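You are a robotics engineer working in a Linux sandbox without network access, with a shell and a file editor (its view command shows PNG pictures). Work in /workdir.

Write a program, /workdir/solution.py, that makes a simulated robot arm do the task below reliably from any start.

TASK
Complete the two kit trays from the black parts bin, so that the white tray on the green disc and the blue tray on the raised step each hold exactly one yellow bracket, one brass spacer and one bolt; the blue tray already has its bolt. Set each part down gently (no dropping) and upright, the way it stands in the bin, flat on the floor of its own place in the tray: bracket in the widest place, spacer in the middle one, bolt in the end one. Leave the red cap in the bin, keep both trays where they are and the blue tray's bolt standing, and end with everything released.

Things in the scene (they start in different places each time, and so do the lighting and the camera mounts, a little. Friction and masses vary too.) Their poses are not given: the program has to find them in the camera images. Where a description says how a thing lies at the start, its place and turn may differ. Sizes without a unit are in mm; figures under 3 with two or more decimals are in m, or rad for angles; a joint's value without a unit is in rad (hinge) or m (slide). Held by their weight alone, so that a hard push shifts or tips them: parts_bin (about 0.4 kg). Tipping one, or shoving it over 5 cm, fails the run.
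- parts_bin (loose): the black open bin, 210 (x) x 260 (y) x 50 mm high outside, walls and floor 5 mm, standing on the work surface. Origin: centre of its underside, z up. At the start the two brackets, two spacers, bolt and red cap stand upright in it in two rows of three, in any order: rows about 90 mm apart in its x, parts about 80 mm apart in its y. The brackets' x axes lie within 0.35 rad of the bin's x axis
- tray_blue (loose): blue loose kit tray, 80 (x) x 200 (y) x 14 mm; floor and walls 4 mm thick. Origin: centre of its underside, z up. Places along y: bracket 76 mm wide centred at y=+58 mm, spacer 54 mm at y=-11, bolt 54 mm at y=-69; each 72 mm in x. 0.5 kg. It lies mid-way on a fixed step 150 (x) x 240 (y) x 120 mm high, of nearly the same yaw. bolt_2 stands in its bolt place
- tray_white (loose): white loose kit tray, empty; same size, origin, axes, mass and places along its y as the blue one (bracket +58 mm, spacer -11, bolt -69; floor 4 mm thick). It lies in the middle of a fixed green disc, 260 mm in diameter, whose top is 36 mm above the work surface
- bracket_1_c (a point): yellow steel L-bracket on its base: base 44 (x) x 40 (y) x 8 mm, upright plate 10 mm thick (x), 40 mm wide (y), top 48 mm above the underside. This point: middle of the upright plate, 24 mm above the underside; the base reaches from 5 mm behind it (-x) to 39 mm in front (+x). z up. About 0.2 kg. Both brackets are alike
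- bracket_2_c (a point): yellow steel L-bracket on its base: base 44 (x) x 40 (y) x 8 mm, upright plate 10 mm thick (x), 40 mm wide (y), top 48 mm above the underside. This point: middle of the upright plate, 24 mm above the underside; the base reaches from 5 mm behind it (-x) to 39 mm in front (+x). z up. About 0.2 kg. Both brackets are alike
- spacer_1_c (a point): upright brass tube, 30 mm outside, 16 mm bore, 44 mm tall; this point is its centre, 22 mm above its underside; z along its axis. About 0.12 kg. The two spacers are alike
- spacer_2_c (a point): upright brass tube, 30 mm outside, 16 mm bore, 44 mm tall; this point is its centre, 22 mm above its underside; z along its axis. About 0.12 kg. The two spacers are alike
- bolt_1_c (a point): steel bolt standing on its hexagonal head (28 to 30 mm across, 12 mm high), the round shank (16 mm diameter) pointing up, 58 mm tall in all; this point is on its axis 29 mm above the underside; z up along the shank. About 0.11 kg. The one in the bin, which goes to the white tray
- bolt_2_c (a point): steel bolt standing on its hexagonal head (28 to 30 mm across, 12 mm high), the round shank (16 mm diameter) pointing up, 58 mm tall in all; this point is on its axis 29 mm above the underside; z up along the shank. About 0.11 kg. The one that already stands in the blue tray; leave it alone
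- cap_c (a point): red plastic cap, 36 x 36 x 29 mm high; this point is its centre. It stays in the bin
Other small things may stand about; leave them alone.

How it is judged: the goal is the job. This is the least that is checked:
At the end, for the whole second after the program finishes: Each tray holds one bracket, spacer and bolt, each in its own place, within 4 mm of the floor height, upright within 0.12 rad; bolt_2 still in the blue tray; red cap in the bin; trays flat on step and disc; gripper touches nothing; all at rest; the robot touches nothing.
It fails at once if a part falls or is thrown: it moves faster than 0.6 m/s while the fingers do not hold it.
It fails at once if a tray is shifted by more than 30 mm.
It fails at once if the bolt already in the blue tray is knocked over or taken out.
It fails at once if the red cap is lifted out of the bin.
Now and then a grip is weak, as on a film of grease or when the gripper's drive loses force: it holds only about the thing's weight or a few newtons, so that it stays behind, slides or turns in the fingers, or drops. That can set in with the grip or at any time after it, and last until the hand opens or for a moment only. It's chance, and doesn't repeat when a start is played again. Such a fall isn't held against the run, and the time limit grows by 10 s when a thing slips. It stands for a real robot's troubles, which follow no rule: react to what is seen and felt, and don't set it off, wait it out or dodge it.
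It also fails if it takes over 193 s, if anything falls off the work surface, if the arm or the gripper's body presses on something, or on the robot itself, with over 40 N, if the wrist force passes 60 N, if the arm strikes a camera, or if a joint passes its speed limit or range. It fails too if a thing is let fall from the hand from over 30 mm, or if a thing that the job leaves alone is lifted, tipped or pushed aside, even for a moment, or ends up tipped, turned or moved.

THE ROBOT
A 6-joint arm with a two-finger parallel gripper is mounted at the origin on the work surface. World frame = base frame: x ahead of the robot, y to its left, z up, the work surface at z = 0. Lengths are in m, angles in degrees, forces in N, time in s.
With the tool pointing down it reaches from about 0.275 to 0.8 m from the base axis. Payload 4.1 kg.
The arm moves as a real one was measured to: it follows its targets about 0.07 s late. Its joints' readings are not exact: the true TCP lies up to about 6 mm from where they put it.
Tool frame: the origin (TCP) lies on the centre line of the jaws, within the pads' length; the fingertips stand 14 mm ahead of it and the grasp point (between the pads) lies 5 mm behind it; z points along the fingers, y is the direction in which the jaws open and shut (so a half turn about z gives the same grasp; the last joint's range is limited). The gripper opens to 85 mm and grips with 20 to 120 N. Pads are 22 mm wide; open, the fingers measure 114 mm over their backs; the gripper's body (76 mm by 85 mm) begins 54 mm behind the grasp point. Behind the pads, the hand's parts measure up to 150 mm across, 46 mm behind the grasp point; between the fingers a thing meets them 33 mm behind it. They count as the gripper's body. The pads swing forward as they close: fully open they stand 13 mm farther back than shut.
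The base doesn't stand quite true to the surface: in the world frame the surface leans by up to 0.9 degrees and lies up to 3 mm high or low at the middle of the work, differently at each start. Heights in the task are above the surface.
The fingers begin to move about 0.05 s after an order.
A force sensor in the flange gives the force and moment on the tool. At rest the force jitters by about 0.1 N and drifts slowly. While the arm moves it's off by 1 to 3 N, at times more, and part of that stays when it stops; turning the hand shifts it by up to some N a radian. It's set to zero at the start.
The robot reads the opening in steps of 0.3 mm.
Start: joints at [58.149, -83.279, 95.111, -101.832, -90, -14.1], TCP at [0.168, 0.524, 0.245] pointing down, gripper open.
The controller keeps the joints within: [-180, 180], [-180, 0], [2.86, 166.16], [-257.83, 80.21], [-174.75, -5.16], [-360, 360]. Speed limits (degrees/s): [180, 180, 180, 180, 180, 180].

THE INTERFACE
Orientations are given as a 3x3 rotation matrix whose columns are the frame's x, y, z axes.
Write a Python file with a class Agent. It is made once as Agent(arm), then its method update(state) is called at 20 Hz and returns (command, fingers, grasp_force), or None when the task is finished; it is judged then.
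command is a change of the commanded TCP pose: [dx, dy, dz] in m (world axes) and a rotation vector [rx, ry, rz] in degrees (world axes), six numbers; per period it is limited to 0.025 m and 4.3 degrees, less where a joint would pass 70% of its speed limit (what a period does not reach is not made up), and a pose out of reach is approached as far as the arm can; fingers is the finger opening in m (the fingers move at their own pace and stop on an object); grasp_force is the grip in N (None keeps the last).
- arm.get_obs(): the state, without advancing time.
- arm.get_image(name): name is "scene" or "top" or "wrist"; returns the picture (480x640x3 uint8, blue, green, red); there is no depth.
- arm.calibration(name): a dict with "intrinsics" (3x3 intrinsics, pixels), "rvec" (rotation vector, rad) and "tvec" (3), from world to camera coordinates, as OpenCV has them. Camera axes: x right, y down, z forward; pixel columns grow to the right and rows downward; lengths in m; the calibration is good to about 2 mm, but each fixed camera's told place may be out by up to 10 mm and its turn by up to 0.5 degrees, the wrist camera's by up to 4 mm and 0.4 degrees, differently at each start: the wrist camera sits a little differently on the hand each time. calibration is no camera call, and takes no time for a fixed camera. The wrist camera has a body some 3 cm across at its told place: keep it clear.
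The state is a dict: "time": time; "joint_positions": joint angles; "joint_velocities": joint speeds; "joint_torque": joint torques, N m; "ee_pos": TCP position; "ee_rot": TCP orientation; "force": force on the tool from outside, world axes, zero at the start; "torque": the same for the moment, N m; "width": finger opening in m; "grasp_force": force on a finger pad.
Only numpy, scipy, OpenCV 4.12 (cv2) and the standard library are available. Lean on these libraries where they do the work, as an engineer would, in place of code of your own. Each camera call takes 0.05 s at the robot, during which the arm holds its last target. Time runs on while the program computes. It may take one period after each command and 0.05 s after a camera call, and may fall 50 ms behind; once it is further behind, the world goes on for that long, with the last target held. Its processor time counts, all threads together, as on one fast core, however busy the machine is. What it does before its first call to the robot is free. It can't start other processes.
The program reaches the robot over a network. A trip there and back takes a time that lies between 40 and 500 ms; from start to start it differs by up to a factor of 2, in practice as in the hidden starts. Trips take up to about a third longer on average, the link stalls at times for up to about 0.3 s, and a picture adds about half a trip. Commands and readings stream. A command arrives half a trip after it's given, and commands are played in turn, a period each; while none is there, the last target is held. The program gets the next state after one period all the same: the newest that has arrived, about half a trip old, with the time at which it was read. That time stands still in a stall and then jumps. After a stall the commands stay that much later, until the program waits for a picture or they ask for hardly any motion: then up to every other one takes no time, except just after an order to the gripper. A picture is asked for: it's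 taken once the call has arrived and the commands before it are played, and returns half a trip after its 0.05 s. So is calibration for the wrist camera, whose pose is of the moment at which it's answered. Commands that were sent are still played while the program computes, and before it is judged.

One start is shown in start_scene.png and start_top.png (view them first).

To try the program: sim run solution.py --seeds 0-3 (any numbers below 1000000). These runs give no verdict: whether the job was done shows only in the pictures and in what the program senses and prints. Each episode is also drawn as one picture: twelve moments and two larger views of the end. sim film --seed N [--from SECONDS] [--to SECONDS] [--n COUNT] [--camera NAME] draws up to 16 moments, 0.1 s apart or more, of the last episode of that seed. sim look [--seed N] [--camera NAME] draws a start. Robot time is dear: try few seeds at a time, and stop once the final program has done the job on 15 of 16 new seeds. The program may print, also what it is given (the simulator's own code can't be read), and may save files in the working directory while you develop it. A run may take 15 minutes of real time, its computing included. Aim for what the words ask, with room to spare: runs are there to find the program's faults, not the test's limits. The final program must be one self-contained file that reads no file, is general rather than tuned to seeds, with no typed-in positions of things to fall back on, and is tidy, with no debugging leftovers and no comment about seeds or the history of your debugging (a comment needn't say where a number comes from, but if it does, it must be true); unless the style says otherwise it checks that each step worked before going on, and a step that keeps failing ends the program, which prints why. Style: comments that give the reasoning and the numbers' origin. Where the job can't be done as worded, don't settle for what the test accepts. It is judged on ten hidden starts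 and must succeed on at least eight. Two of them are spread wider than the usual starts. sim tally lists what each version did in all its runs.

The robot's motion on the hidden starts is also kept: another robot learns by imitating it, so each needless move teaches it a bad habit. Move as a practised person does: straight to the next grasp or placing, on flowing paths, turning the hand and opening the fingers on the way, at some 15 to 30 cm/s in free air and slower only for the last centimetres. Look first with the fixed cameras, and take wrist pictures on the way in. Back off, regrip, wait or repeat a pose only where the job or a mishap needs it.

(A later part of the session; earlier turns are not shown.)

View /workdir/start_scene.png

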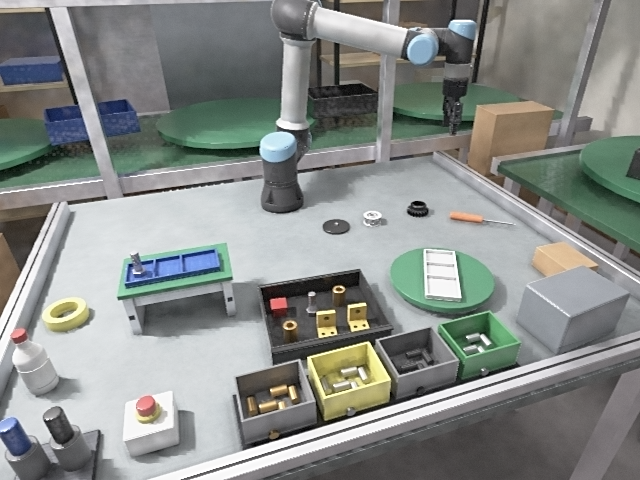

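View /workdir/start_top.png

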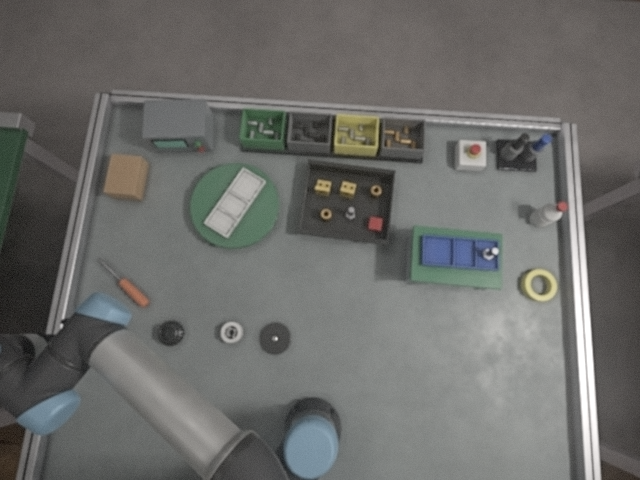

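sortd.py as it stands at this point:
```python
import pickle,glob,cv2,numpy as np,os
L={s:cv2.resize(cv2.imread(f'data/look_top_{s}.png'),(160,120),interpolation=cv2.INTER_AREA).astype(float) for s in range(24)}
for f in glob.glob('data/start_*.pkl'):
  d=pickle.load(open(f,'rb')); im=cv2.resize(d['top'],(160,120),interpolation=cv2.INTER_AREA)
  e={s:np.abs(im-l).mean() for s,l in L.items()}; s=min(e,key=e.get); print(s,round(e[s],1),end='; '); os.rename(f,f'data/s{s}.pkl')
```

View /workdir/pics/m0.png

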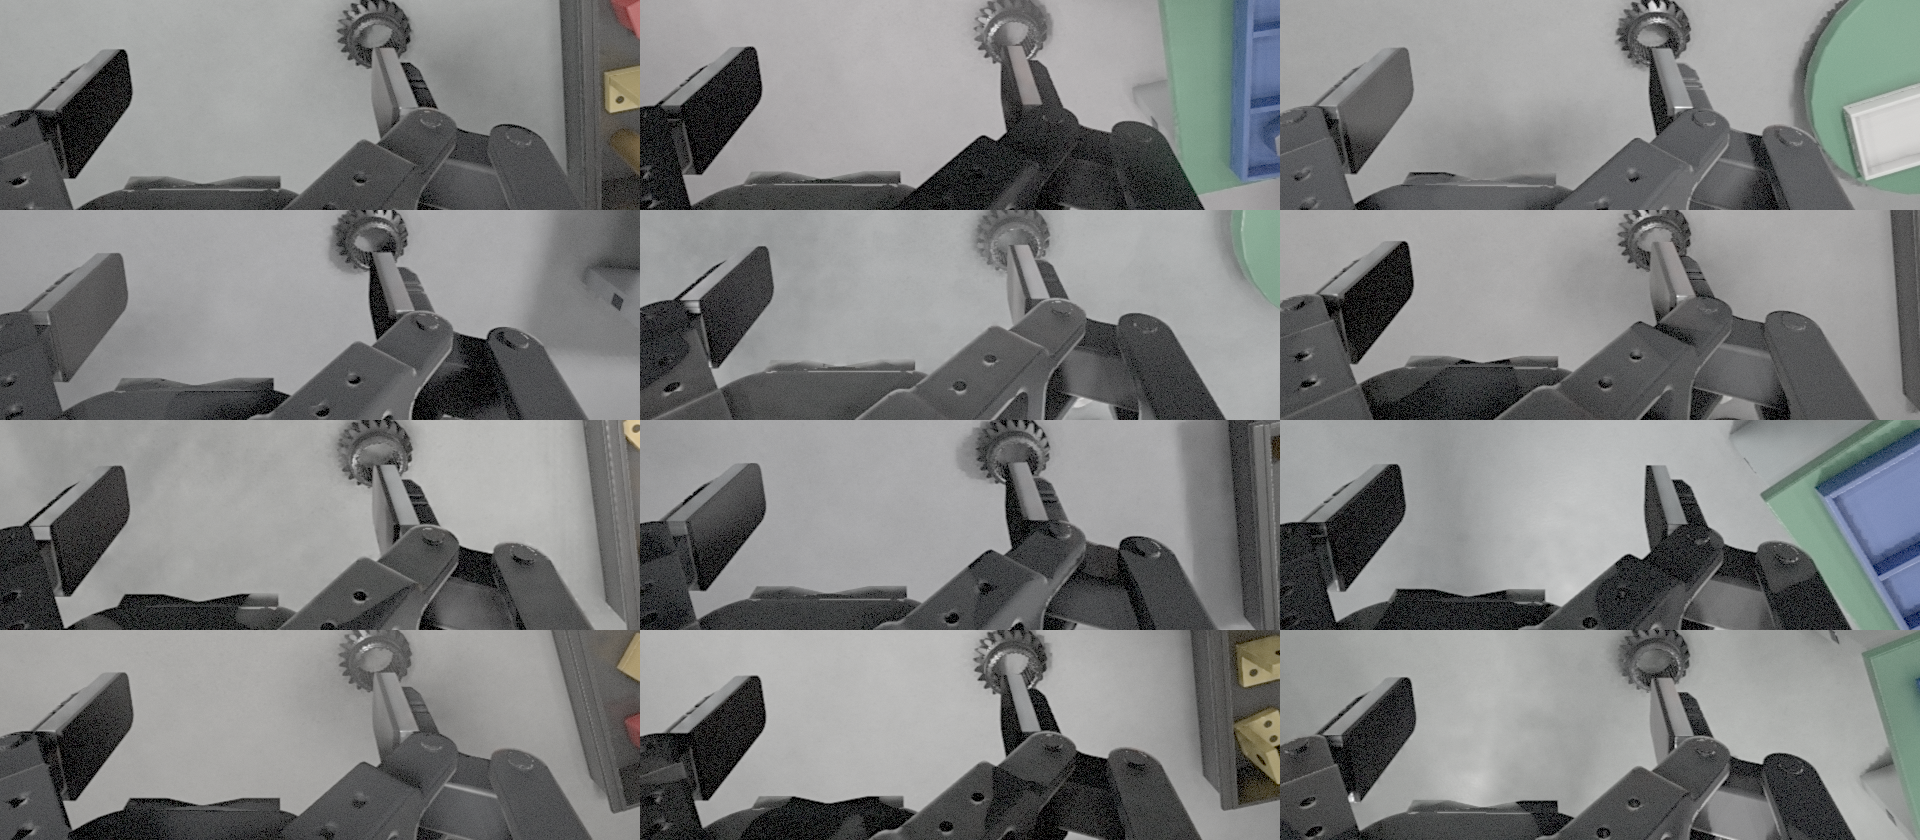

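```bash
cd /workdir; mkdir -p src; cat > src/10_vision.py <<'E'
from dataclasses import dataclass, field

import cv2
import numpy as np
from scipy.spatial import ConvexHull
from scipy.spatial.transform import Rotation

MM = 0.001
UP = np.array([0.0, 0.0, 1.0])


# --------------------------------------------------------------------------
# Poses and shapes
# --------------------------------------------------------------------------

def turn(rotvec):
    """Rotation matrix of a rotation vector in rad."""
    return cv2.Rodrigues(np.asarray(rotvec, float))[0]


def rotvec_of(matrix):
    return Rotation.from_matrix(matrix).as_rotvec()


def wrap(angle):
    return (angle + np.pi) % (2 * np.pi) - np.pi


class Pose:
    """A rigid placement: `pose * other` chains, `pose.map` moves points."""

    def __init__(self, pos=(0, 0, 0), rot=np.eye(3)):
        self.pos = np.array(pos, float)
        self.rot = np.array(rot, float)

    def __mul__(self, other):
        return Pose(self.map(other.pos), self.rot @ other.rot)

    def map(self, points):
        return np.asarray(points) @ self.rot.T + self.pos

    def inverse(self):
        return Pose(-self.rot.T @ self.pos, self.rot.T)

    def shifted(self, offset):
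        return Pose(self.pos + offset, self.rot)

    @property
    def yaw(self):
        return np.arctan2(self.rot[1, 0], self.rot[0, 0])

    @property
    def lean(self):
        """Angle between the frame's z axis and the vertical."""
        return np.arccos(np.clip(self.rot[2, 2], -1, 1))


def flat(x, y, z, yaw=0.0):
    return Pose((x, y, z), turn(UP * yaw))


def ring(radius, z, count=24):
    angle = np.arange(count) * 2 * np.pi / count
    return np.c_[radius * np.cos(angle), radius * np.sin(angle), np.full(count, z)]


def rectangle(x0, x1, y0, y1, z):
    return np.array([[x0, y0, z], [x1, y0, z], [x1, y1, z], [x0, y1, z]], float)


def block(x0, x1, y0, y1, z0, z1):
    return np.r_[rectangle(x0, x1, y0, y1, z0), rectangle(x0, x1, y0, y1, z1)]


def loop(corners):
    return list(zip(corners, np.roll(corners, -1, axis=0)))


def prism_edges(corners):
    """Edges of a prism given as one end face followed by the other."""
    near, far = np.split(corners, 2)
    return loop(near) + loop(far) + list(zip(near, far))


class Shape:
    """What a camera can see of a thing.  Given in mm, kept in m.

    edges are sharp edges; solids are convex pieces, which hide edges behind
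    them; rounds are cylinders (radius, z0, z1) about z, whose outline depends
    on the viewpoint.
    """

    def __init__(self, edges, solids=(), rounds=(), spacing=3.0):
        points, tangents = [], []
        for a, b in edges:
            length = np.linalg.norm(b - a)
            count = max(1, round(length / spacing))
            points.append(a + np.outer((np.arange(count) + 0.5) / count, b - a))
            tangents.append(np.tile((b - a) / length, (count, 1)))
        self.points = np.vstack(points) * MM
        self.tangents = np.vstack(tangents)
        self.solids = [solid * MM for solid in solids]
        self.faces = [np.unique(ConvexHull(solid).equations.round(6), axis=0) for solid in self.solids]
        self.rounds = [np.array(cylinder) * MM for cylinder in rounds]
        self.spacing = spacing * MM

    def hides(self, points, eye):
        """Which points (shape frame) have one of the solids between them and the eye."""
        hidden = np.zeros(len(points), bool)
        for faces in self.faces:
            # The solid is shrunk by 0.3 mm so that it does not hide its own front edges.
            outside = points @ faces[:, :3].T + faces[:, 3] + 0.3 * MM
            slope = (eye - points) @ faces[:, :3].T + 1e-12
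            cross = -outside / slope
            enter = np.where(slope < 0, cross, 0).max(axis=1)
            leave = np.where(slope > 0, cross, 1).min(axis=1)
            hidden |= np.maximum(enter, 0) < leave
        return hidden

    def visible(self, eye):
        """Edge points and their tangents as seen from the eye, in the shape's frame."""
        points, tangents = [self.points], [self.tangents]
        for radius, z0, z1 in self.rounds:
            z = np.arange(z0 + self.spacing / 2, z1, self.spacing)
            spread = np.arccos(min(1.0, radius / max(np.hypot(eye[0], eye[1]), 1e-9)))
            for angle in np.arctan2(eye[1], eye[0]) + np.array([-spread, spread]):
                points.append(np.outer(z, UP) + radius * np.array([np.cos(angle), np.sin(angle), 0]))
                tangents.append(np.tile(UP, (len(z), 1)))
        points, tangents = np.vstack(points), np.vstack(tangents)
        seen = ~self.hides(points, eye)
        return points[seen], tangents[seen]


def bracket_shape():
    profile = np.array([[-5, 0], [39, 0], [39, 8], [5, 8], [5, 48], [-5, 48]], float)
    corners = np.vstack([np.insert(profile, 1, y, axis=1) for y in (-20, 20)])
    return Shape(prism_edges(corners), [block(-5, 39, -20, 20, 0, 8), block(-5, 5, -20, 20, 0, 48)])


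def spacer_shape():
    rims = [ring(radius, z) for radius in (15, 8) for z in (0, 44)]
    return Shape(sum(map(loop, rims), []), [np.r_[rims[0], rims[1]]], [(15, 0, 44)])


def bolt_shape():
    head = np.r_[ring(16, 0, 6), ring(16, 12, 6)]
    shank = np.r_[ring(8, 12, 16), ring(8, 58, 16)]
    return Shape(prism_edges(head) + loop(shank[:16]) + loop(shank[16:]), [head, shank], [(8, 12, 58)])


# Centre and width of each place along the tray's y axis, in mm.
PLACES = {"bracket": (58, 76), "spacer": (-11, 54), "bolt": (-69, 54)}


def tray_shape():
    body = block(-40, 40, -100, 100, 0, 14)
    rims = [rectangle(-36, 36, y - width / 2, y + width / 2, 14) for y, width in PLACES.values()]
    return Shape(prism_edges(body) + sum(map(loop, rims), []), [body], spacing=6)


def box_shape(*extent, spacing=3.0):
    return Shape(prism_edges(block(*extent)), [block(*extent)], spacing=spacing)


# All origins are on the underside (the bracket's below the middle of its plate).
SHAPES = {"bracket": bracket_shape(), "spacer": spacer_shape(), "bolt": bolt_shape(),
          "cap": box_shape(-18, 18, -18, 18, 0, 29)}
TRAY = tray_shape()
BIN = Shape(loop(rectangle(-105, 105, -130, 130, 50)) + loop(rectangle(-100, 100, -125, 125, 50)), spacing=10)
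STEP = Shape(loop(rectangle(-75, 75, -120, 120, 120)), [block(-75, 75, -120, 120, 0, 120)], spacing=10)
BIN_FLOOR, TRAY_FLOOR = 5 * MM, 4 * MM
TRAY_HEIGHT = {"white": 36 * MM, "blue": 120 * MM}


# --------------------------------------------------------------------------
# Pictures: finding a known shape by its edges
# --------------------------------------------------------------------------

class View:
    """A picture with the camera's pose.  `covered` marks pixels to ignore."""

    def __init__(self, image, intrinsics, camera, covered=None):
        self.image = image
        self.intrinsics = intrinsics
        self.camera = camera
        self.covered = np.zeros(image.shape[:2], np.uint8) if covered is None else covered
        # The square root evens out contrast between the black bin and the white tray.
        self.tone = cv2.GaussianBlur(cv2.sqrt(image.astype(np.float32)), (5, 5), 0.9)

    def project(self, points):
        local = (np.asarray(points) - self.camera.pos) @ self.camera.rot @ self.intrinsics.T
        return local[..., :2] / np.maximum(local[..., 2:], 1e-3)

    def on_level(self, pixels, z):
        """Where the rays through the pixels meet the level z."""
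        pixels = np.asarray(pixels, float)
        rays = np.insert(pixels, 2, 1, axis=-1) @ np.linalg.inv(self.intrinsics).T @ self.camera.rot.T
        return self.camera.pos + rays * (z - self.camera.pos[2]) / rays[..., 2:]

    def scale(self, point):
        """Pixels per metre at the point."""
        return self.intrinsics[0, 0] / max((point - self.camera.pos) @ self.camera.rot[:, 2], 1e-3)

    def shows(self, pixels):
        col, row = np.rint(pixels).astype(int).T
        height, width = self.covered.shape
        inside = (col > 2) & (col < width - 3) & (row > 2) & (row < height - 3)
        return inside & (self.covered[row.clip(0, height - 1), col.clip(0, width - 1)] == 0)

    def colour(self, name):
        """Mask of a colour.  The limits hold for the range of lighting seen in the cell."""
        hsv = cv2.cvtColor(cv2.blur(self.image, (3, 3)), cv2.COLOR_BGR2HSV)
        if name == "red":
            return cv2.inRange(hsv, (0, 70, 70), (6, 255, 255)) | cv2.inRange(hsv, (170, 70, 70), (180, 255, 255))
        low, high = {"warm": ((9, 65, 55), (35, 255, 255)), "green": ((50, 50, 45), (90, 255, 255)),
                     "blue": ((105, 85, 50), (128, 255, 255))}[name]
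        return cv2.inRange(hsv, low, high)

    def blobs(self, mask, z, smallest, largest):
        """(centre, outline, area) on the level z of the mask's blobs with an area in the range."""
        found = []
        for contour in cv2.findContours(mask, cv2.RETR_EXTERNAL, cv2.CHAIN_APPROX_SIMPLE)[0]:
            if len(contour) < 4:
                continue
            outline = self.on_level(contour[:, 0], z)[:, :2].astype(np.float32)
            moments = cv2.moments(outline / MM)
            area = moments["m00"] * MM ** 2
            if smallest < area < largest:
                centre = np.array([moments["m10"], moments["m01"]]) / moments["m00"] * MM
                found.append((np.r_[centre, z], outline, area))
        return found

    def edges(self, shape, pose, others=()):
        """World points, pixels and pixel normals of the shape's edges that nothing solid hides."""
        points, tangents = shape.visible(pose.inverse().map(self.camera.pos))
        points, tangents = pose.map(points), tangents @ pose.rot.T
        for other, where in others:
            into = where.inverse()
            seen = ~other.hides(into.map(points), into.map(self.camera.pos))
            points, tangents = points[seen], tangents[seen]
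        pixels = self.project(points)
        along = self.project(points + tangents * MM) - pixels
        length = np.linalg.norm(along, axis=1)
        # An edge that points at the camera has no direction in the picture.
        keep = length > 0.25 * MM * self.scale(pose.pos)
        return points[keep], pixels[keep], (along[:, ::-1] * (1, -1))[keep] / length[keep, None]

    def directions(self, low, high, blur):
        """Edge direction in a window, as complex numbers of twice the angle.

        Doubling makes dark-to-light and light-to-dark alike, which shiny parts
        need.  The size is near 1 on any clear edge and near 0 in noise.
        """
        size = tuple(int(n) for n in high - low)
        move = np.float32([[1, 0, -low[0]], [0, 1, -low[1]]])
        tone = cv2.warpAffine(self.tone, move, size, flags=cv2.INTER_NEAREST, borderMode=cv2.BORDER_REPLICATE)
        covered = cv2.warpAffine(self.covered, move, size, flags=cv2.INTER_NEAREST, borderValue=1)
        gx, gy = (cv2.Sobel(tone, -1, *order, scale=1 / 8) for order in ((1, 0), (0, 1)))
        xx, yy, xy = (cv2.transform(a * b, np.ones((1, 3))) for a, b in ((gx, gx), (gy, gy), (gx, gy)))
        doubled = np.dstack([xx - yy, 2 * xy]) * ((covered == 0) / (xx + yy + EDGE_NOISE ** 2))[..., None]
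        if blur:
            doubled = cv2.GaussianBlur(doubled, (0, 0), blur)
        return np.ascontiguousarray(doubled, np.float32).view(np.complex64)[..., 0]

    def search(self, shape, poses, reach, stride=2):
        """Slide each candidate pose sideways by up to `reach`.  Returns (score, pose), best first."""
        span = int(reach * self.scale(poses[0].pos) / stride) + 1
        steps = np.arange(-span, span + 1) * stride
        shifts = np.stack(np.meshgrid(steps, steps), axis=-1).reshape(-1, 2)
        seen = [self.edges(shape, pose)[1:] for pose in poses]
        every = np.vstack([pixels for pixels, _ in seen])
        low = np.floor(every.min(axis=0)).astype(int) - steps[-1] - 2
        high = np.ceil(every.max(axis=0)).astype(int) + steps[-1] + 2
        window = self.directions(low, high, 0.6 * stride)
        index = np.array([1, window.shape[1]])
        results = []
        for pose, (pixels, normals) in zip(poses, seen):
            cells = np.rint(pixels - low).astype(int) @ index
            expected = ((normals @ (1, -1j)) ** 2).astype(np.complex64)
            scores = (window.ravel()[(shifts @ index)[:, None] + cells] @ expected).real / len(cells)
            best = scores.argmax()
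            middle = pose.map(shape.points.mean(axis=0))
            moved = self.on_level(self.project(middle) + shifts[best], middle[2])
            results.append((float(scores[best]), pose.shifted(moved - middle)))
        return sorted(results, key=lambda result: -result[0])

    def edge_offsets(self, pixels, normals, reach):
        """Distance along each normal to the best edge within `reach` pixels, and how clear it is (0..1)."""
        steps = np.arange(-reach - 2, reach + 3)
        grid = (pixels[:, None] + normals[:, None] * steps[:, None]).astype(np.float32)
        along = (normals[:, None, ::-1] * (1, -1)).astype(np.float32)
        profile = sum(cv2.remap(self.tone, grid + side * along, None, cv2.INTER_LINEAR,
                                borderMode=cv2.BORDER_REPLICATE) for side in (-1.5, 0, 1.5)) / 3
        slope = np.linalg.norm(profile[:, 2:] - profile[:, :-2], axis=2) / 2
        left, mid, right = slope[:, :-2], slope[:, 1:-1], slope[:, 2:]
        clear = mid ** 2 / (mid ** 2 + EDGE_NOISE ** 2) * ((mid >= left) & (mid > right))
        pick = np.arange(len(mid)), (clear * np.exp(-0.5 * (steps[2:-2] / reach) ** 2)).argmax(axis=1)
        bend = np.minimum(left[pick] - 2 * mid[pick] + right[pick], -1e-6)
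        return steps[2:-2][pick[1]] + np.clip((left[pick] - right[pick]) / (2 * bend), -0.5, 0.5), clear[pick]

    def refine(self, shape, pose, slack, others=(), reaches=(5, 4, 3, 2, 2)):
        """Fit the pose to the picture's edges (robust Gauss-Newton).

        slack is how far the pose may be out: x, y, z in m and turns about the
        world axes in rad; zero holds that freedom.  Returns the pose and the
        share of its visible edges that were found in the picture.
        """
        slack = np.asarray(slack, float)
        total = np.zeros(6)
        support = 0.0
        for reach in reaches:
            points, pixels, normals = self.edges(shape, pose, others)
            shown = self.shows(pixels)
            if shown.sum() < 12:
                return pose, 0.0
            points, pixels, normals = points[shown], pixels[shown], normals[shown]
            offsets, clear = self.edge_offsets(pixels, normals, reach)
            middle = pose.map(shape.points.mean(axis=0))
            moved = self.project(points[:, None] + np.eye(3) * 1e-5) - pixels[:, None]
            push = np.einsum("nij,nj->ni", moved, normals) / 1e-5
            jacobian = np.c_[push, np.cross(points - middle, push)] * slack
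            step = np.zeros(6)
            for _ in range(3):
                misfit = offsets - jacobian @ step
                # Neighbouring edge points err together, so each counts for a quarter.
                weight = 0.25 * clear / (1 + (misfit / (0.5 * reach)) ** 2) ** 2
                weighted = jacobian.T * weight
                step = np.linalg.solve(weighted @ jacobian + np.eye(6), weighted @ offsets - total)
            total += step
            spin = turn(step[3:] * slack[3:])
            pose = Pose(middle + spin @ (pose.pos - middle) + step[:3] * slack[:3], spin @ pose.rot)
            support = float(np.mean(clear * (np.abs(offsets - jacobian @ step) < 1.3)))
        return pose, support

    def silhouette(self, shape, pose):
        mask = np.zeros(self.covered.shape, np.uint8)
        for solid in shape.solids:
            cv2.fillConvexPoly(mask, cv2.convexHull(np.rint(self.project(pose.map(solid))).astype(np.int32)), 255)
        return mask


# Slope of `View.tone` per pixel at which an edge stands clear of the sensor noise.
EDGE_NOISE = 0.22


def sliding(xy, z=0.0, yaw=0.1):
    """Slack of a thing that rests on a level surface."""
    return (xy, xy, z, 0, 0, yaw)
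E
cat > src/20_survey.py <<'E'


# --------------------------------------------------------------------------
# The first look: everything from the top camera, good to about 15 mm
# --------------------------------------------------------------------------

class Failure(Exception):
    """A step that cannot be made to work; ends the program."""


def long_axis_yaw(outline):
    """Yaw of a frame whose y axis runs along the outline's long side."""
    corners = cv2.boxPoints(cv2.minAreaRect(outline))
    side = max(corners[1] - corners[0], corners[2] - corners[1], key=np.linalg.norm)
    return np.arctan2(side[1], side[0]) - np.pi / 2


def fit_tray(view, centre, yaw, height):
    """Both ways round are tried; only the dividers tell them apart."""
    fits = []
    for flip in (0, np.pi):
        guesses = [flat(*centre[:2], height, yaw + flip + delta) for delta in np.radians([-4, -2, 0, 2, 4])]
        pose = view.search(TRAY, guesses, 12 * MM, stride=1)[0][1]
        pose = view.refine(TRAY, pose, sliding(5 * MM), reaches=(2, 2))[0]
        fits.append((view.search(TRAY, [pose], 0, stride=1)[0][0], pose))
    return max(fits, key=lambda fit: fit[0])


def find_trays(view):
    """Each tray is a 200 x 80 mm hole in a green patch (disc or step); colour tells which."""
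    green, blue = view.colour("green"), view.colour("blue")
    bright = cv2.cvtColor(view.image, cv2.COLOR_BGR2GRAY)
    patches = np.zeros_like(green)
    joined = cv2.morphologyEx(green, cv2.MORPH_OPEN, np.ones((2, 2), np.uint8))
    for contour in cv2.findContours(joined, cv2.RETR_EXTERNAL, cv2.CHAIN_APPROX_SIMPLE)[0]:
        cv2.fillPoly(patches, [contour], 255)
    white = patches & ~green & ~blue & cv2.inRange(bright, 90, 255)
    white = cv2.morphologyEx(white, cv2.MORPH_OPEN, np.ones((3, 3), np.uint8))
    trays = {}
    for name, mask in (("white", white), ("blue", blue)):
        fits = []
        for _, outline, _ in view.blobs(mask, TRAY_HEIGHT[name] + 14 * MM, 0.009, 0.022):
            centre = cv2.minAreaRect(outline)[0]
            fits.append(fit_tray(view, centre, long_axis_yaw(outline), TRAY_HEIGHT[name]))
        if not fits:
            raise Failure(f"the {name} tray is not in sight")
        trays[name] = max(fits, key=lambda fit: fit[0])[1]
    return trays


def find_bin(view):
    """The bin's black varies too much with glare, so it is found by its contents and then by its rim."""
    level = BIN_FLOOR + 25 * MM
    spots = [centre for centre, _, _ in view.blobs(view.colour("warm") | view.colour("red"), level, 4e-4, 4.5e-3)]
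    spots = np.array([spot for spot in spots if 0.2 < np.hypot(*spot[:2]) < 0.9]).reshape(-1, 3)
    groups = {tuple(np.flatnonzero(np.linalg.norm(spots - spot, axis=1) < 0.23)) for spot in spots}
    fits = []
    for group in groups:
        if len(group) >= 3:
            middle = np.median(spots[list(group)], axis=0)
            guesses = [flat(*middle[:2], 0, yaw) for yaw in np.radians(np.arange(-90, 90, 3))]
            score, pose = view.search(BIN, guesses, 80 * MM)[0]
            inside = (np.abs(pose.inverse().map(spots)[:, :2]) < (0.1, 0.125)).all(axis=1).sum()
            fits.append((score * min(inside, 5), pose))
    if not fits:
        raise Failure("the parts bin is not in sight")
    return view.refine(BIN, max(fits, key=lambda fit: fit[0])[1], sliding(5 * MM), reaches=(2, 2))[0]
E
cat > dev.py <<'E'
import pickle,glob,time,cv2,numpy as np
cv2.setNumThreads(1)
np.set_printoptions(precision=4,suppress=True,linewidth=160)
exec(''.join(open(f).read() for f in sorted(glob.glob('src/*.py'))))
def load(s): return pickle.load(open(f'data/s{s}.pkl','rb'))
def cam(c):
    R=cv2.Rodrigues(c['rvec'])[0]; return Pose(-R.T@c['tvec'],R.T)
def view(d,n): return View(d[n],d[n+'_cal']['intrinsics'],cam(d[n+'_cal']))
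def draw(v,items,k=2,gamma=1):
    im=cv2.resize((255*(v.image/255.)**gamma).astype(np.uint8),None,fx=k,fy=k,interpolation=cv2.INTER_CUBIC)
    for sh,p in items:
        px=v.edges(sh,p)[1]
        for q,ok in zip(px,v.shows(px)): cv2.circle(im,tuple(np.rint((q+.5)*k-.5).astype(int).clip(-9999,9999).tolist()),1,(255,0,255) if ok else (0,255,255),-1)
    return im
def grid(ims,n,f='pics/m0.png'):
    ims=list(ims)
    while len(ims)%n: ims.append(np.zeros_like(ims[0]))
    cv2.imwrite(f,np.vstack([np.hstack(ims[i:i+n]) for i in range(0,len(ims),n)]))
E
cat > t1.py <<'E'
from dev import *
ims=[]
for s in range(24):
    v=view(load(s),'top');t=time.time();tr=find_trays(v);t1=time.time();b=find_bin(v);t2=time.time()
    print(s,[(p.pos[:2],round(np.degrees(p.yaw))) for p in (tr['white'],tr['blue'],b)],round(t1-t,2),round(t2-t1,2))
    ims.append(draw(v,[(TRAY,tr['white']),(TRAY,tr['blue']),(BIN,b)],2)[260:640,200:1140])
grid(ims[:12],2);grid(ims[12:],2,'pics/m1.png')
E
python3 t1.py
```

View /workdir/pics/m1.png

```text
0 [(array([ 0.4421, -0.3999]), -132), (array([ 0.6277, -0.1096]), 10), (array([0.494 , 0.2753]), -7)] 0.02 0.03
Traceback (most recent call last):
  File "/workdir/t1.py", line 4, in <module>
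    v=view(load(s),'top');t=time.time();tr=find_trays(v);t1=time.time();b=find_bin(v);t2=time.time()
                                           ~~~~~~~~~~^^^
  File "<string>", line 394, in find_trays
dev.Failure: the white tray is not in sight
```

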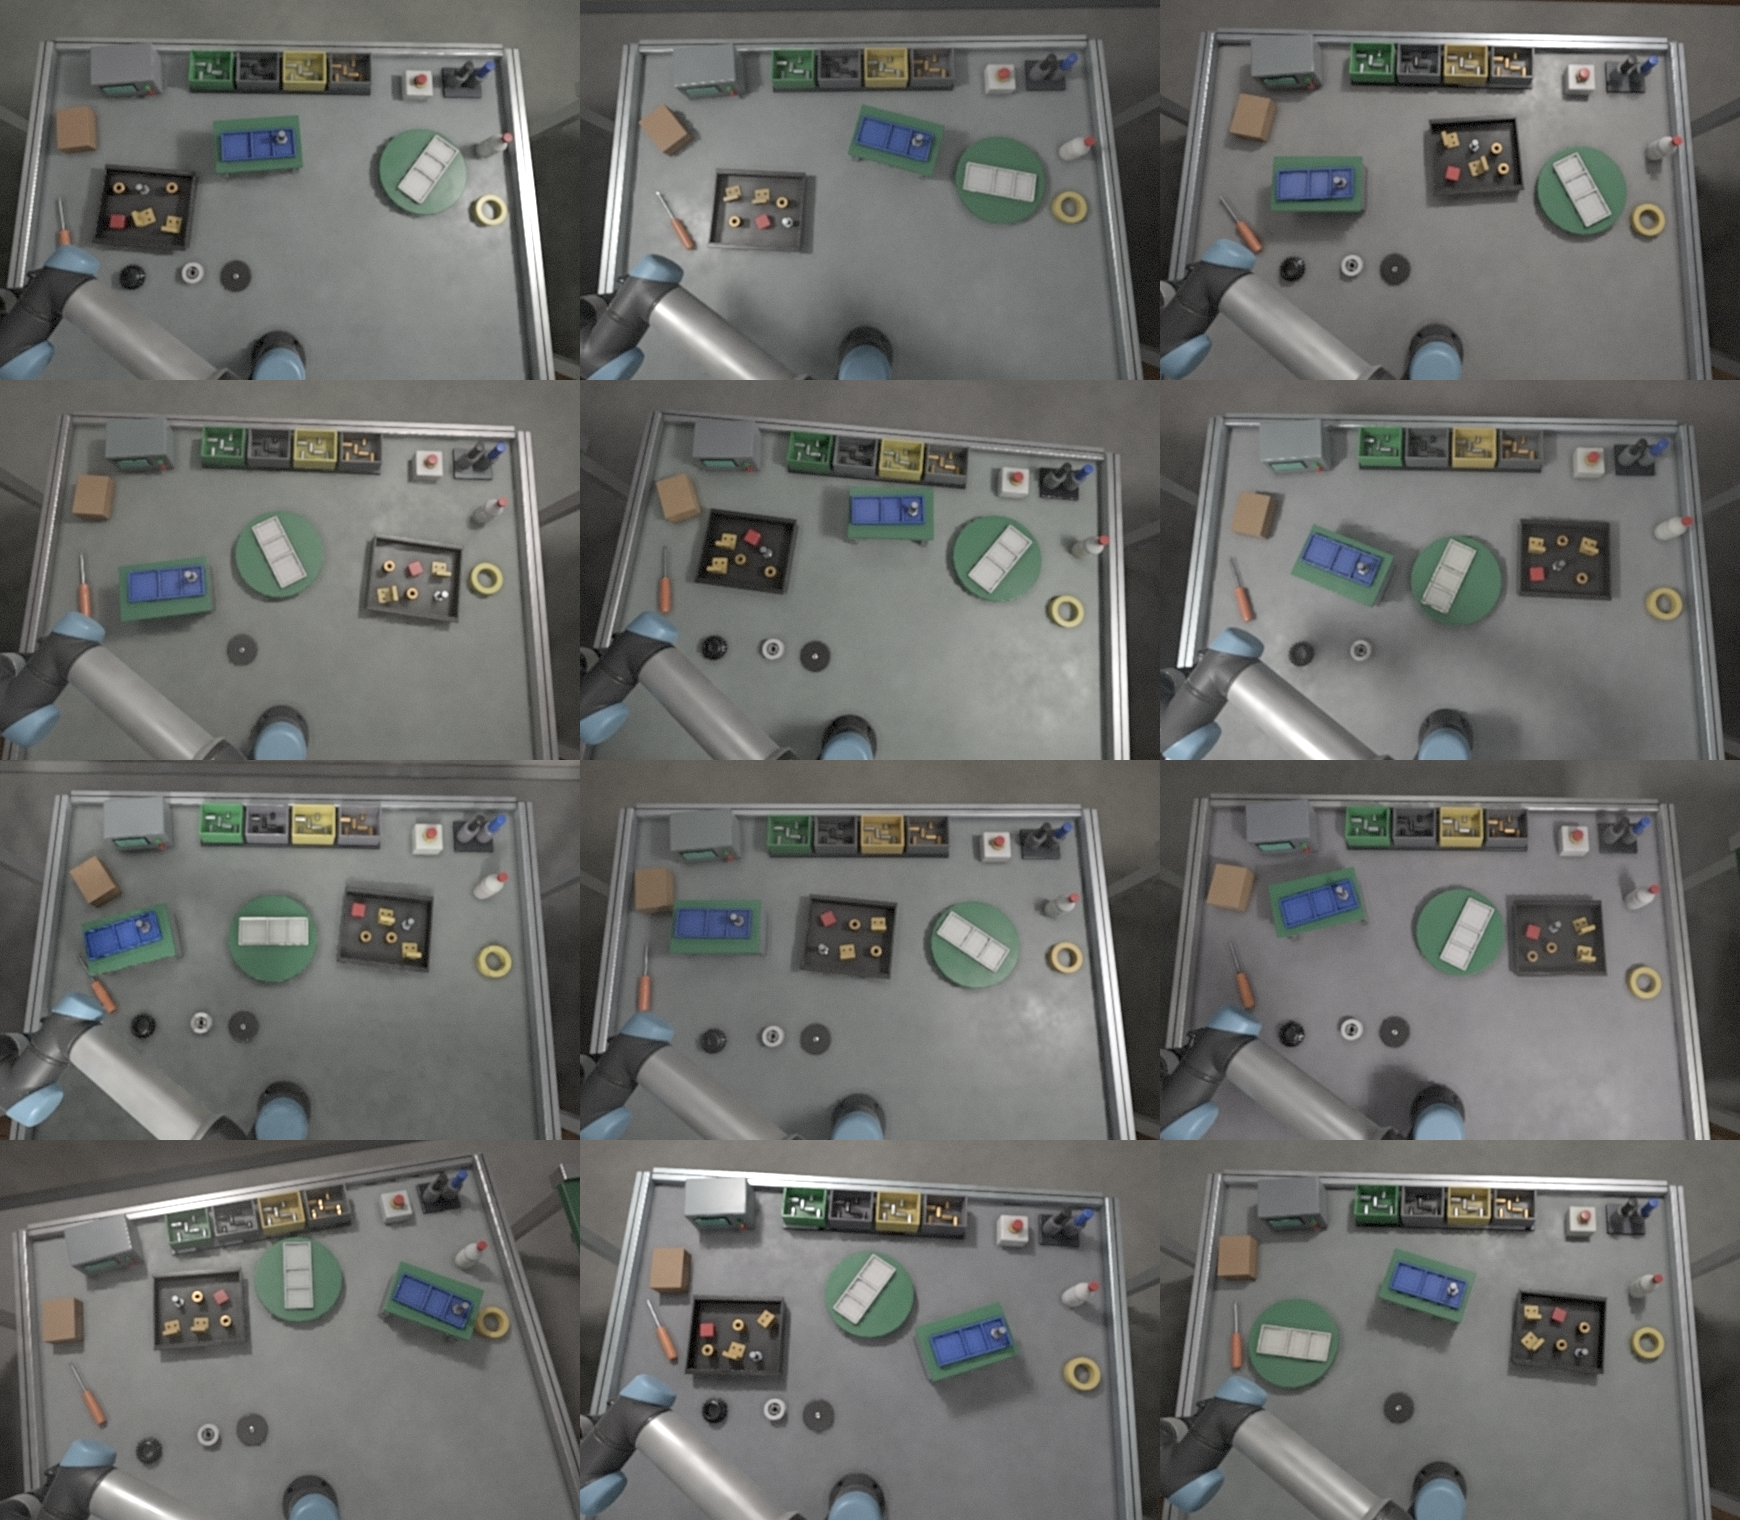

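```bash
cd /workdir; python3 - <<'E'
s=open('src/20_survey.py').read()
a=s.index('    bright = cv2');b=s.index('    trays = {}')
s=s[:a]+'''    green = cv2.morphologyEx(green, cv2.MORPH_OPEN, np.ones((3, 3), np.uint8))
    # A tray is about 30 pixels wide, so a 51-pixel closing bridges it.
    patches = cv2.morphologyEx(green, cv2.MORPH_CLOSE, cv2.getStructuringElement(cv2.MORPH_ELLIPSE, (51, 51)))
    white = cv2.morphologyEx(patches & ~green & ~blue, cv2.MORPH_OPEN, np.ones((9, 9), np.uint8))
'''+s[b:]
open('src/20_survey.py','w').write(s)
E
python3 t1.py; python3 -c "
from dev import *
for s in range(24):
    v=view(load(s),'top');tr=find_trays(v);h=cv2.cvtColor(cv2.blur(v.image,(3,3)),cv2.COLOR_BGR2HSV)
    o=[]
    for pts in (tr['white'].map(ring(.115,0)),tr['white'].map(ring(.02,.004)),tr['blue'].map(ring(.02,.004)+(0,.058,0))):
        q=np.rint(v.project(pts)).astype(int);o.append(np.percentile(h[q[:,1],q[:,0]],[10,90],axis=0).T.astype(int).tolist())
    print(s,*o)
"
```

View /workdir/pics/m1.png

```text
0 [(array([ 0.4429, -0.4008]), -132), (array([ 0.6277, -0.1096]), 10), (array([0.494 , 0.2753]), -7)] 0.04 0.03
1 [(array([ 0.457 , -0.3588]), 21), (array([0.3963, 0.4032]), -9), (array([0.5575, 0.1129]), 6)] 0.04 0.03
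2 [(array([0.4821, 0.2628]), 93), (array([ 0.4517, -0.086 ]), -26), (array([ 0.6023, -0.2647]), -6)] 0.04 0.09
0 [[68, 70], [60, 77], [100, 118]] [[17, 21], [9, 11], [170, 187]] [[112, 113], [127, 128], [154, 159]]
1 [[67, 69], [51, 74], [105, 129]] [[35, 38], [15, 15], [166, 188]] [[112, 112], [126, 130], [133, 153]]
2 [[61, 70], [13, 61], [69, 144]] [[15, 18], [5, 7], [174, 201]] [[113, 114], [126, 132], [145, 150]]
Traceback (most recent call last):
  File "/workdir/t1.py", line 4, in <module>
    v=view(load(s),'top');t=time.time();tr=find_trays(v);t1=time.time();b=find_bin(v);t2=time.time()
                                           ~~~~~~~~~~^^^
  File "<string>", line 391, in find_trays
dev.Failure: the blue tray is not in sight
Traceback (most recent call last):
  File "<string>", line 4, in <module>
    v=view(load(s),'top');tr=find_trays(v);h=cv2.cvtColor(cv2.blur(v.image,(3,3)),cv2.COLOR_BGR2HSV)
                             ~~~~~~~~~~^^^
  File "<string>", line 391, in find_trays
dev.Failure: the blue tray is not in sight
```

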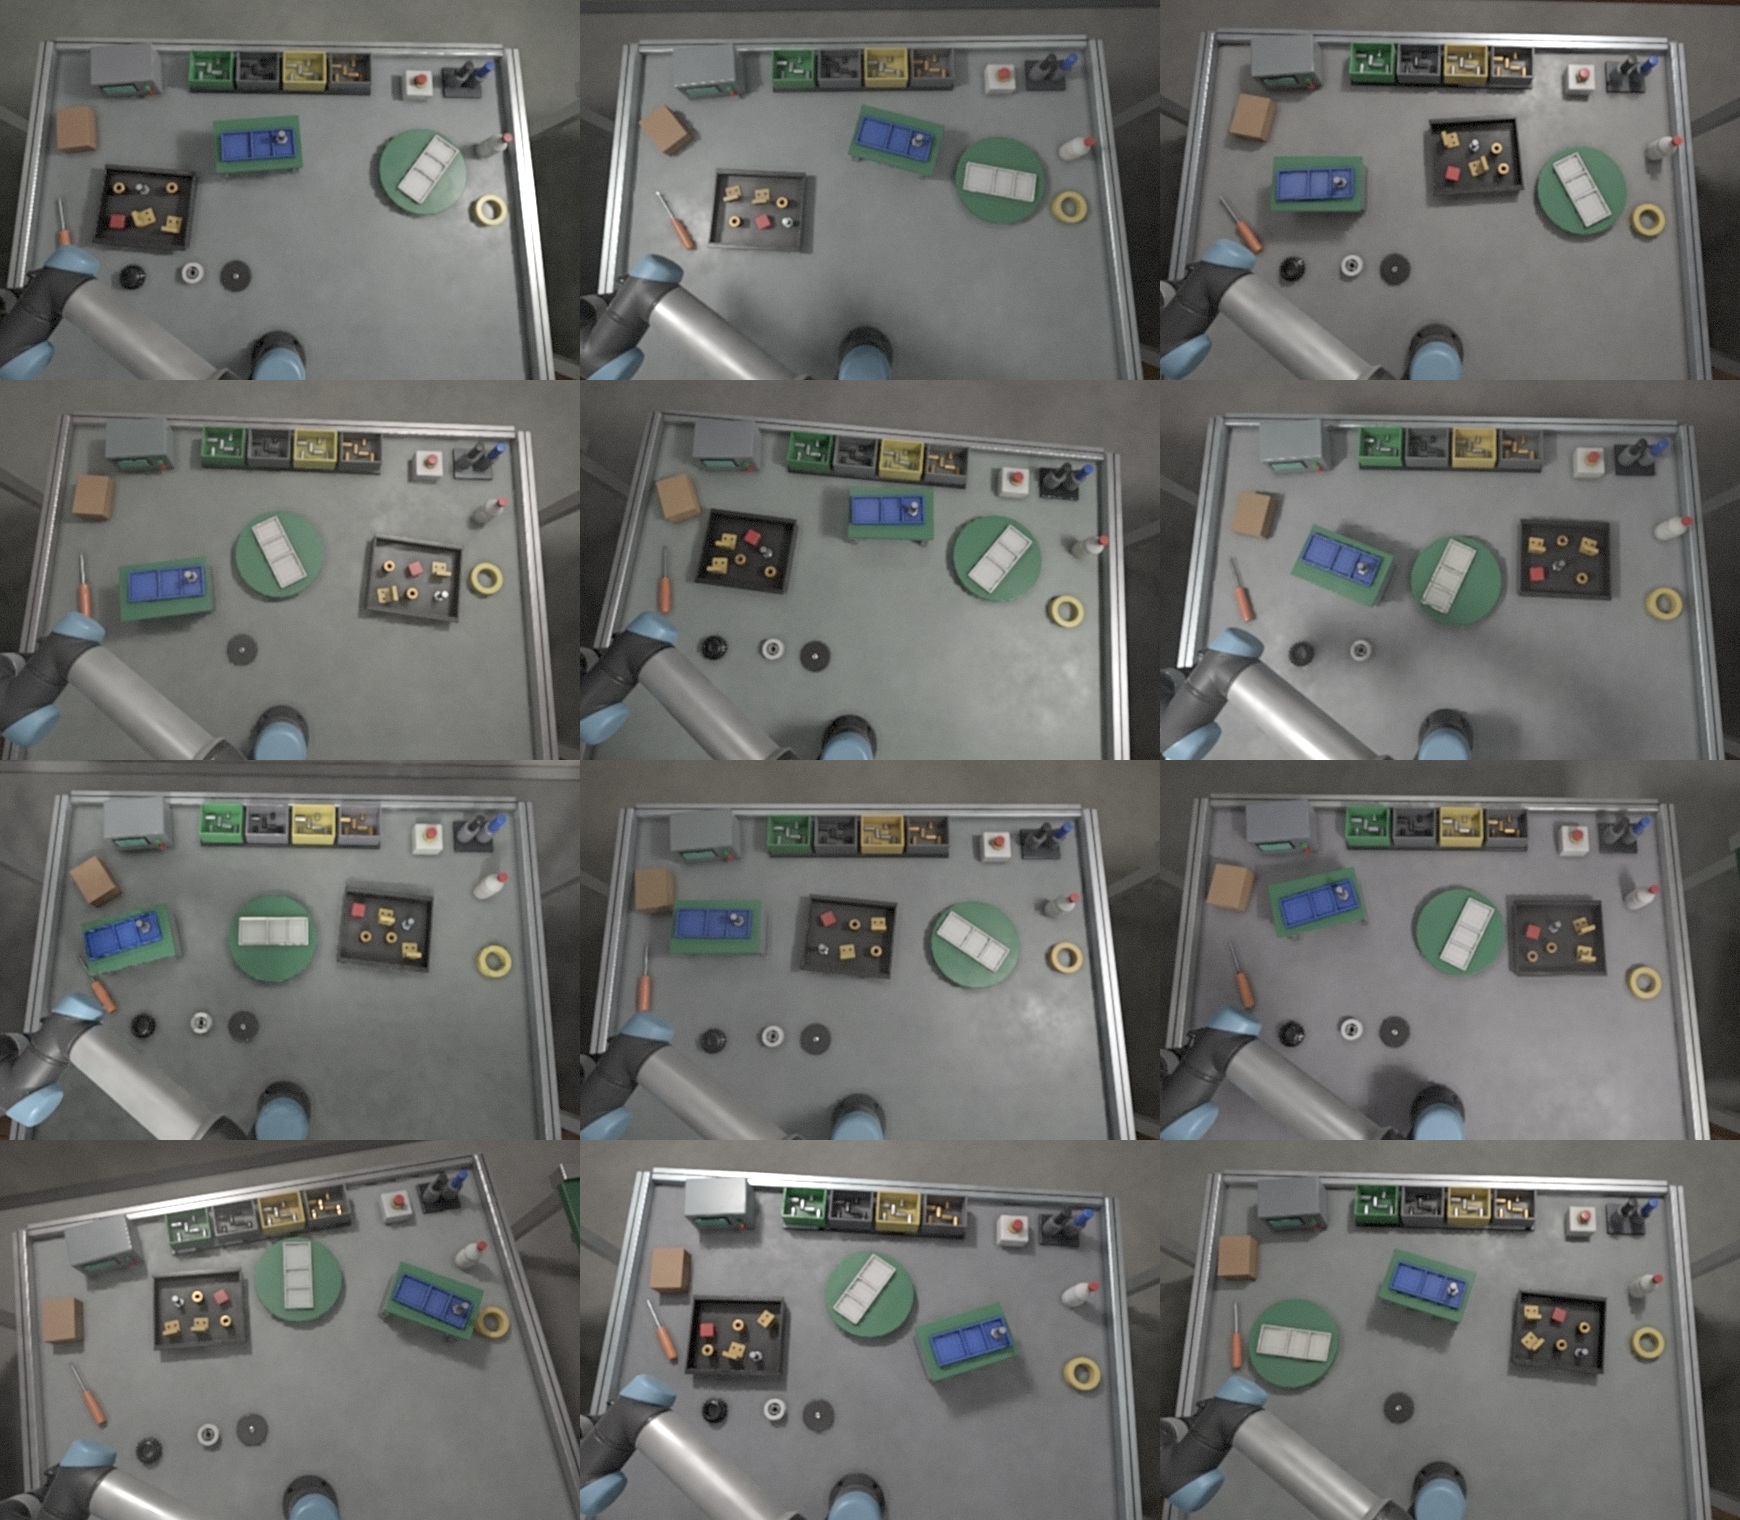

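```bash
cd /workdir; rm pics/m?.png; python3 -c "
from dev import *
ims=[]
for s in (2,3,13,15,20,21):
    im=cv2.blur(load(s)['top'],(3,3)).astype(np.float32)
    med=np.median(im[::4,::4].reshape(-1,3),axis=0); im*=med.mean()/med
    B,G,R=cv2.split(im)
    ch=[G-np.maximum(R,B),B-np.maximum(R,G),np.minimum(R,G)-B,R-np.maximum(G,B)]
    print(s,med)
    ims+=[cv2.applyColorMap(np.clip(c[90:340,60:580]*4,0,255).astype(np.uint8),cv2.COLORMAP_TURBO) for c in ch]
grid(ims,4)
"
```

View /workdir/pics/m0.png

```text
2 [103. 106. 106.]
3 [ 97. 101. 101.]
13 [92. 96. 95.]
15 [105. 110. 110.]
20 [96. 99. 98.]
21 [102. 105. 105.]
```

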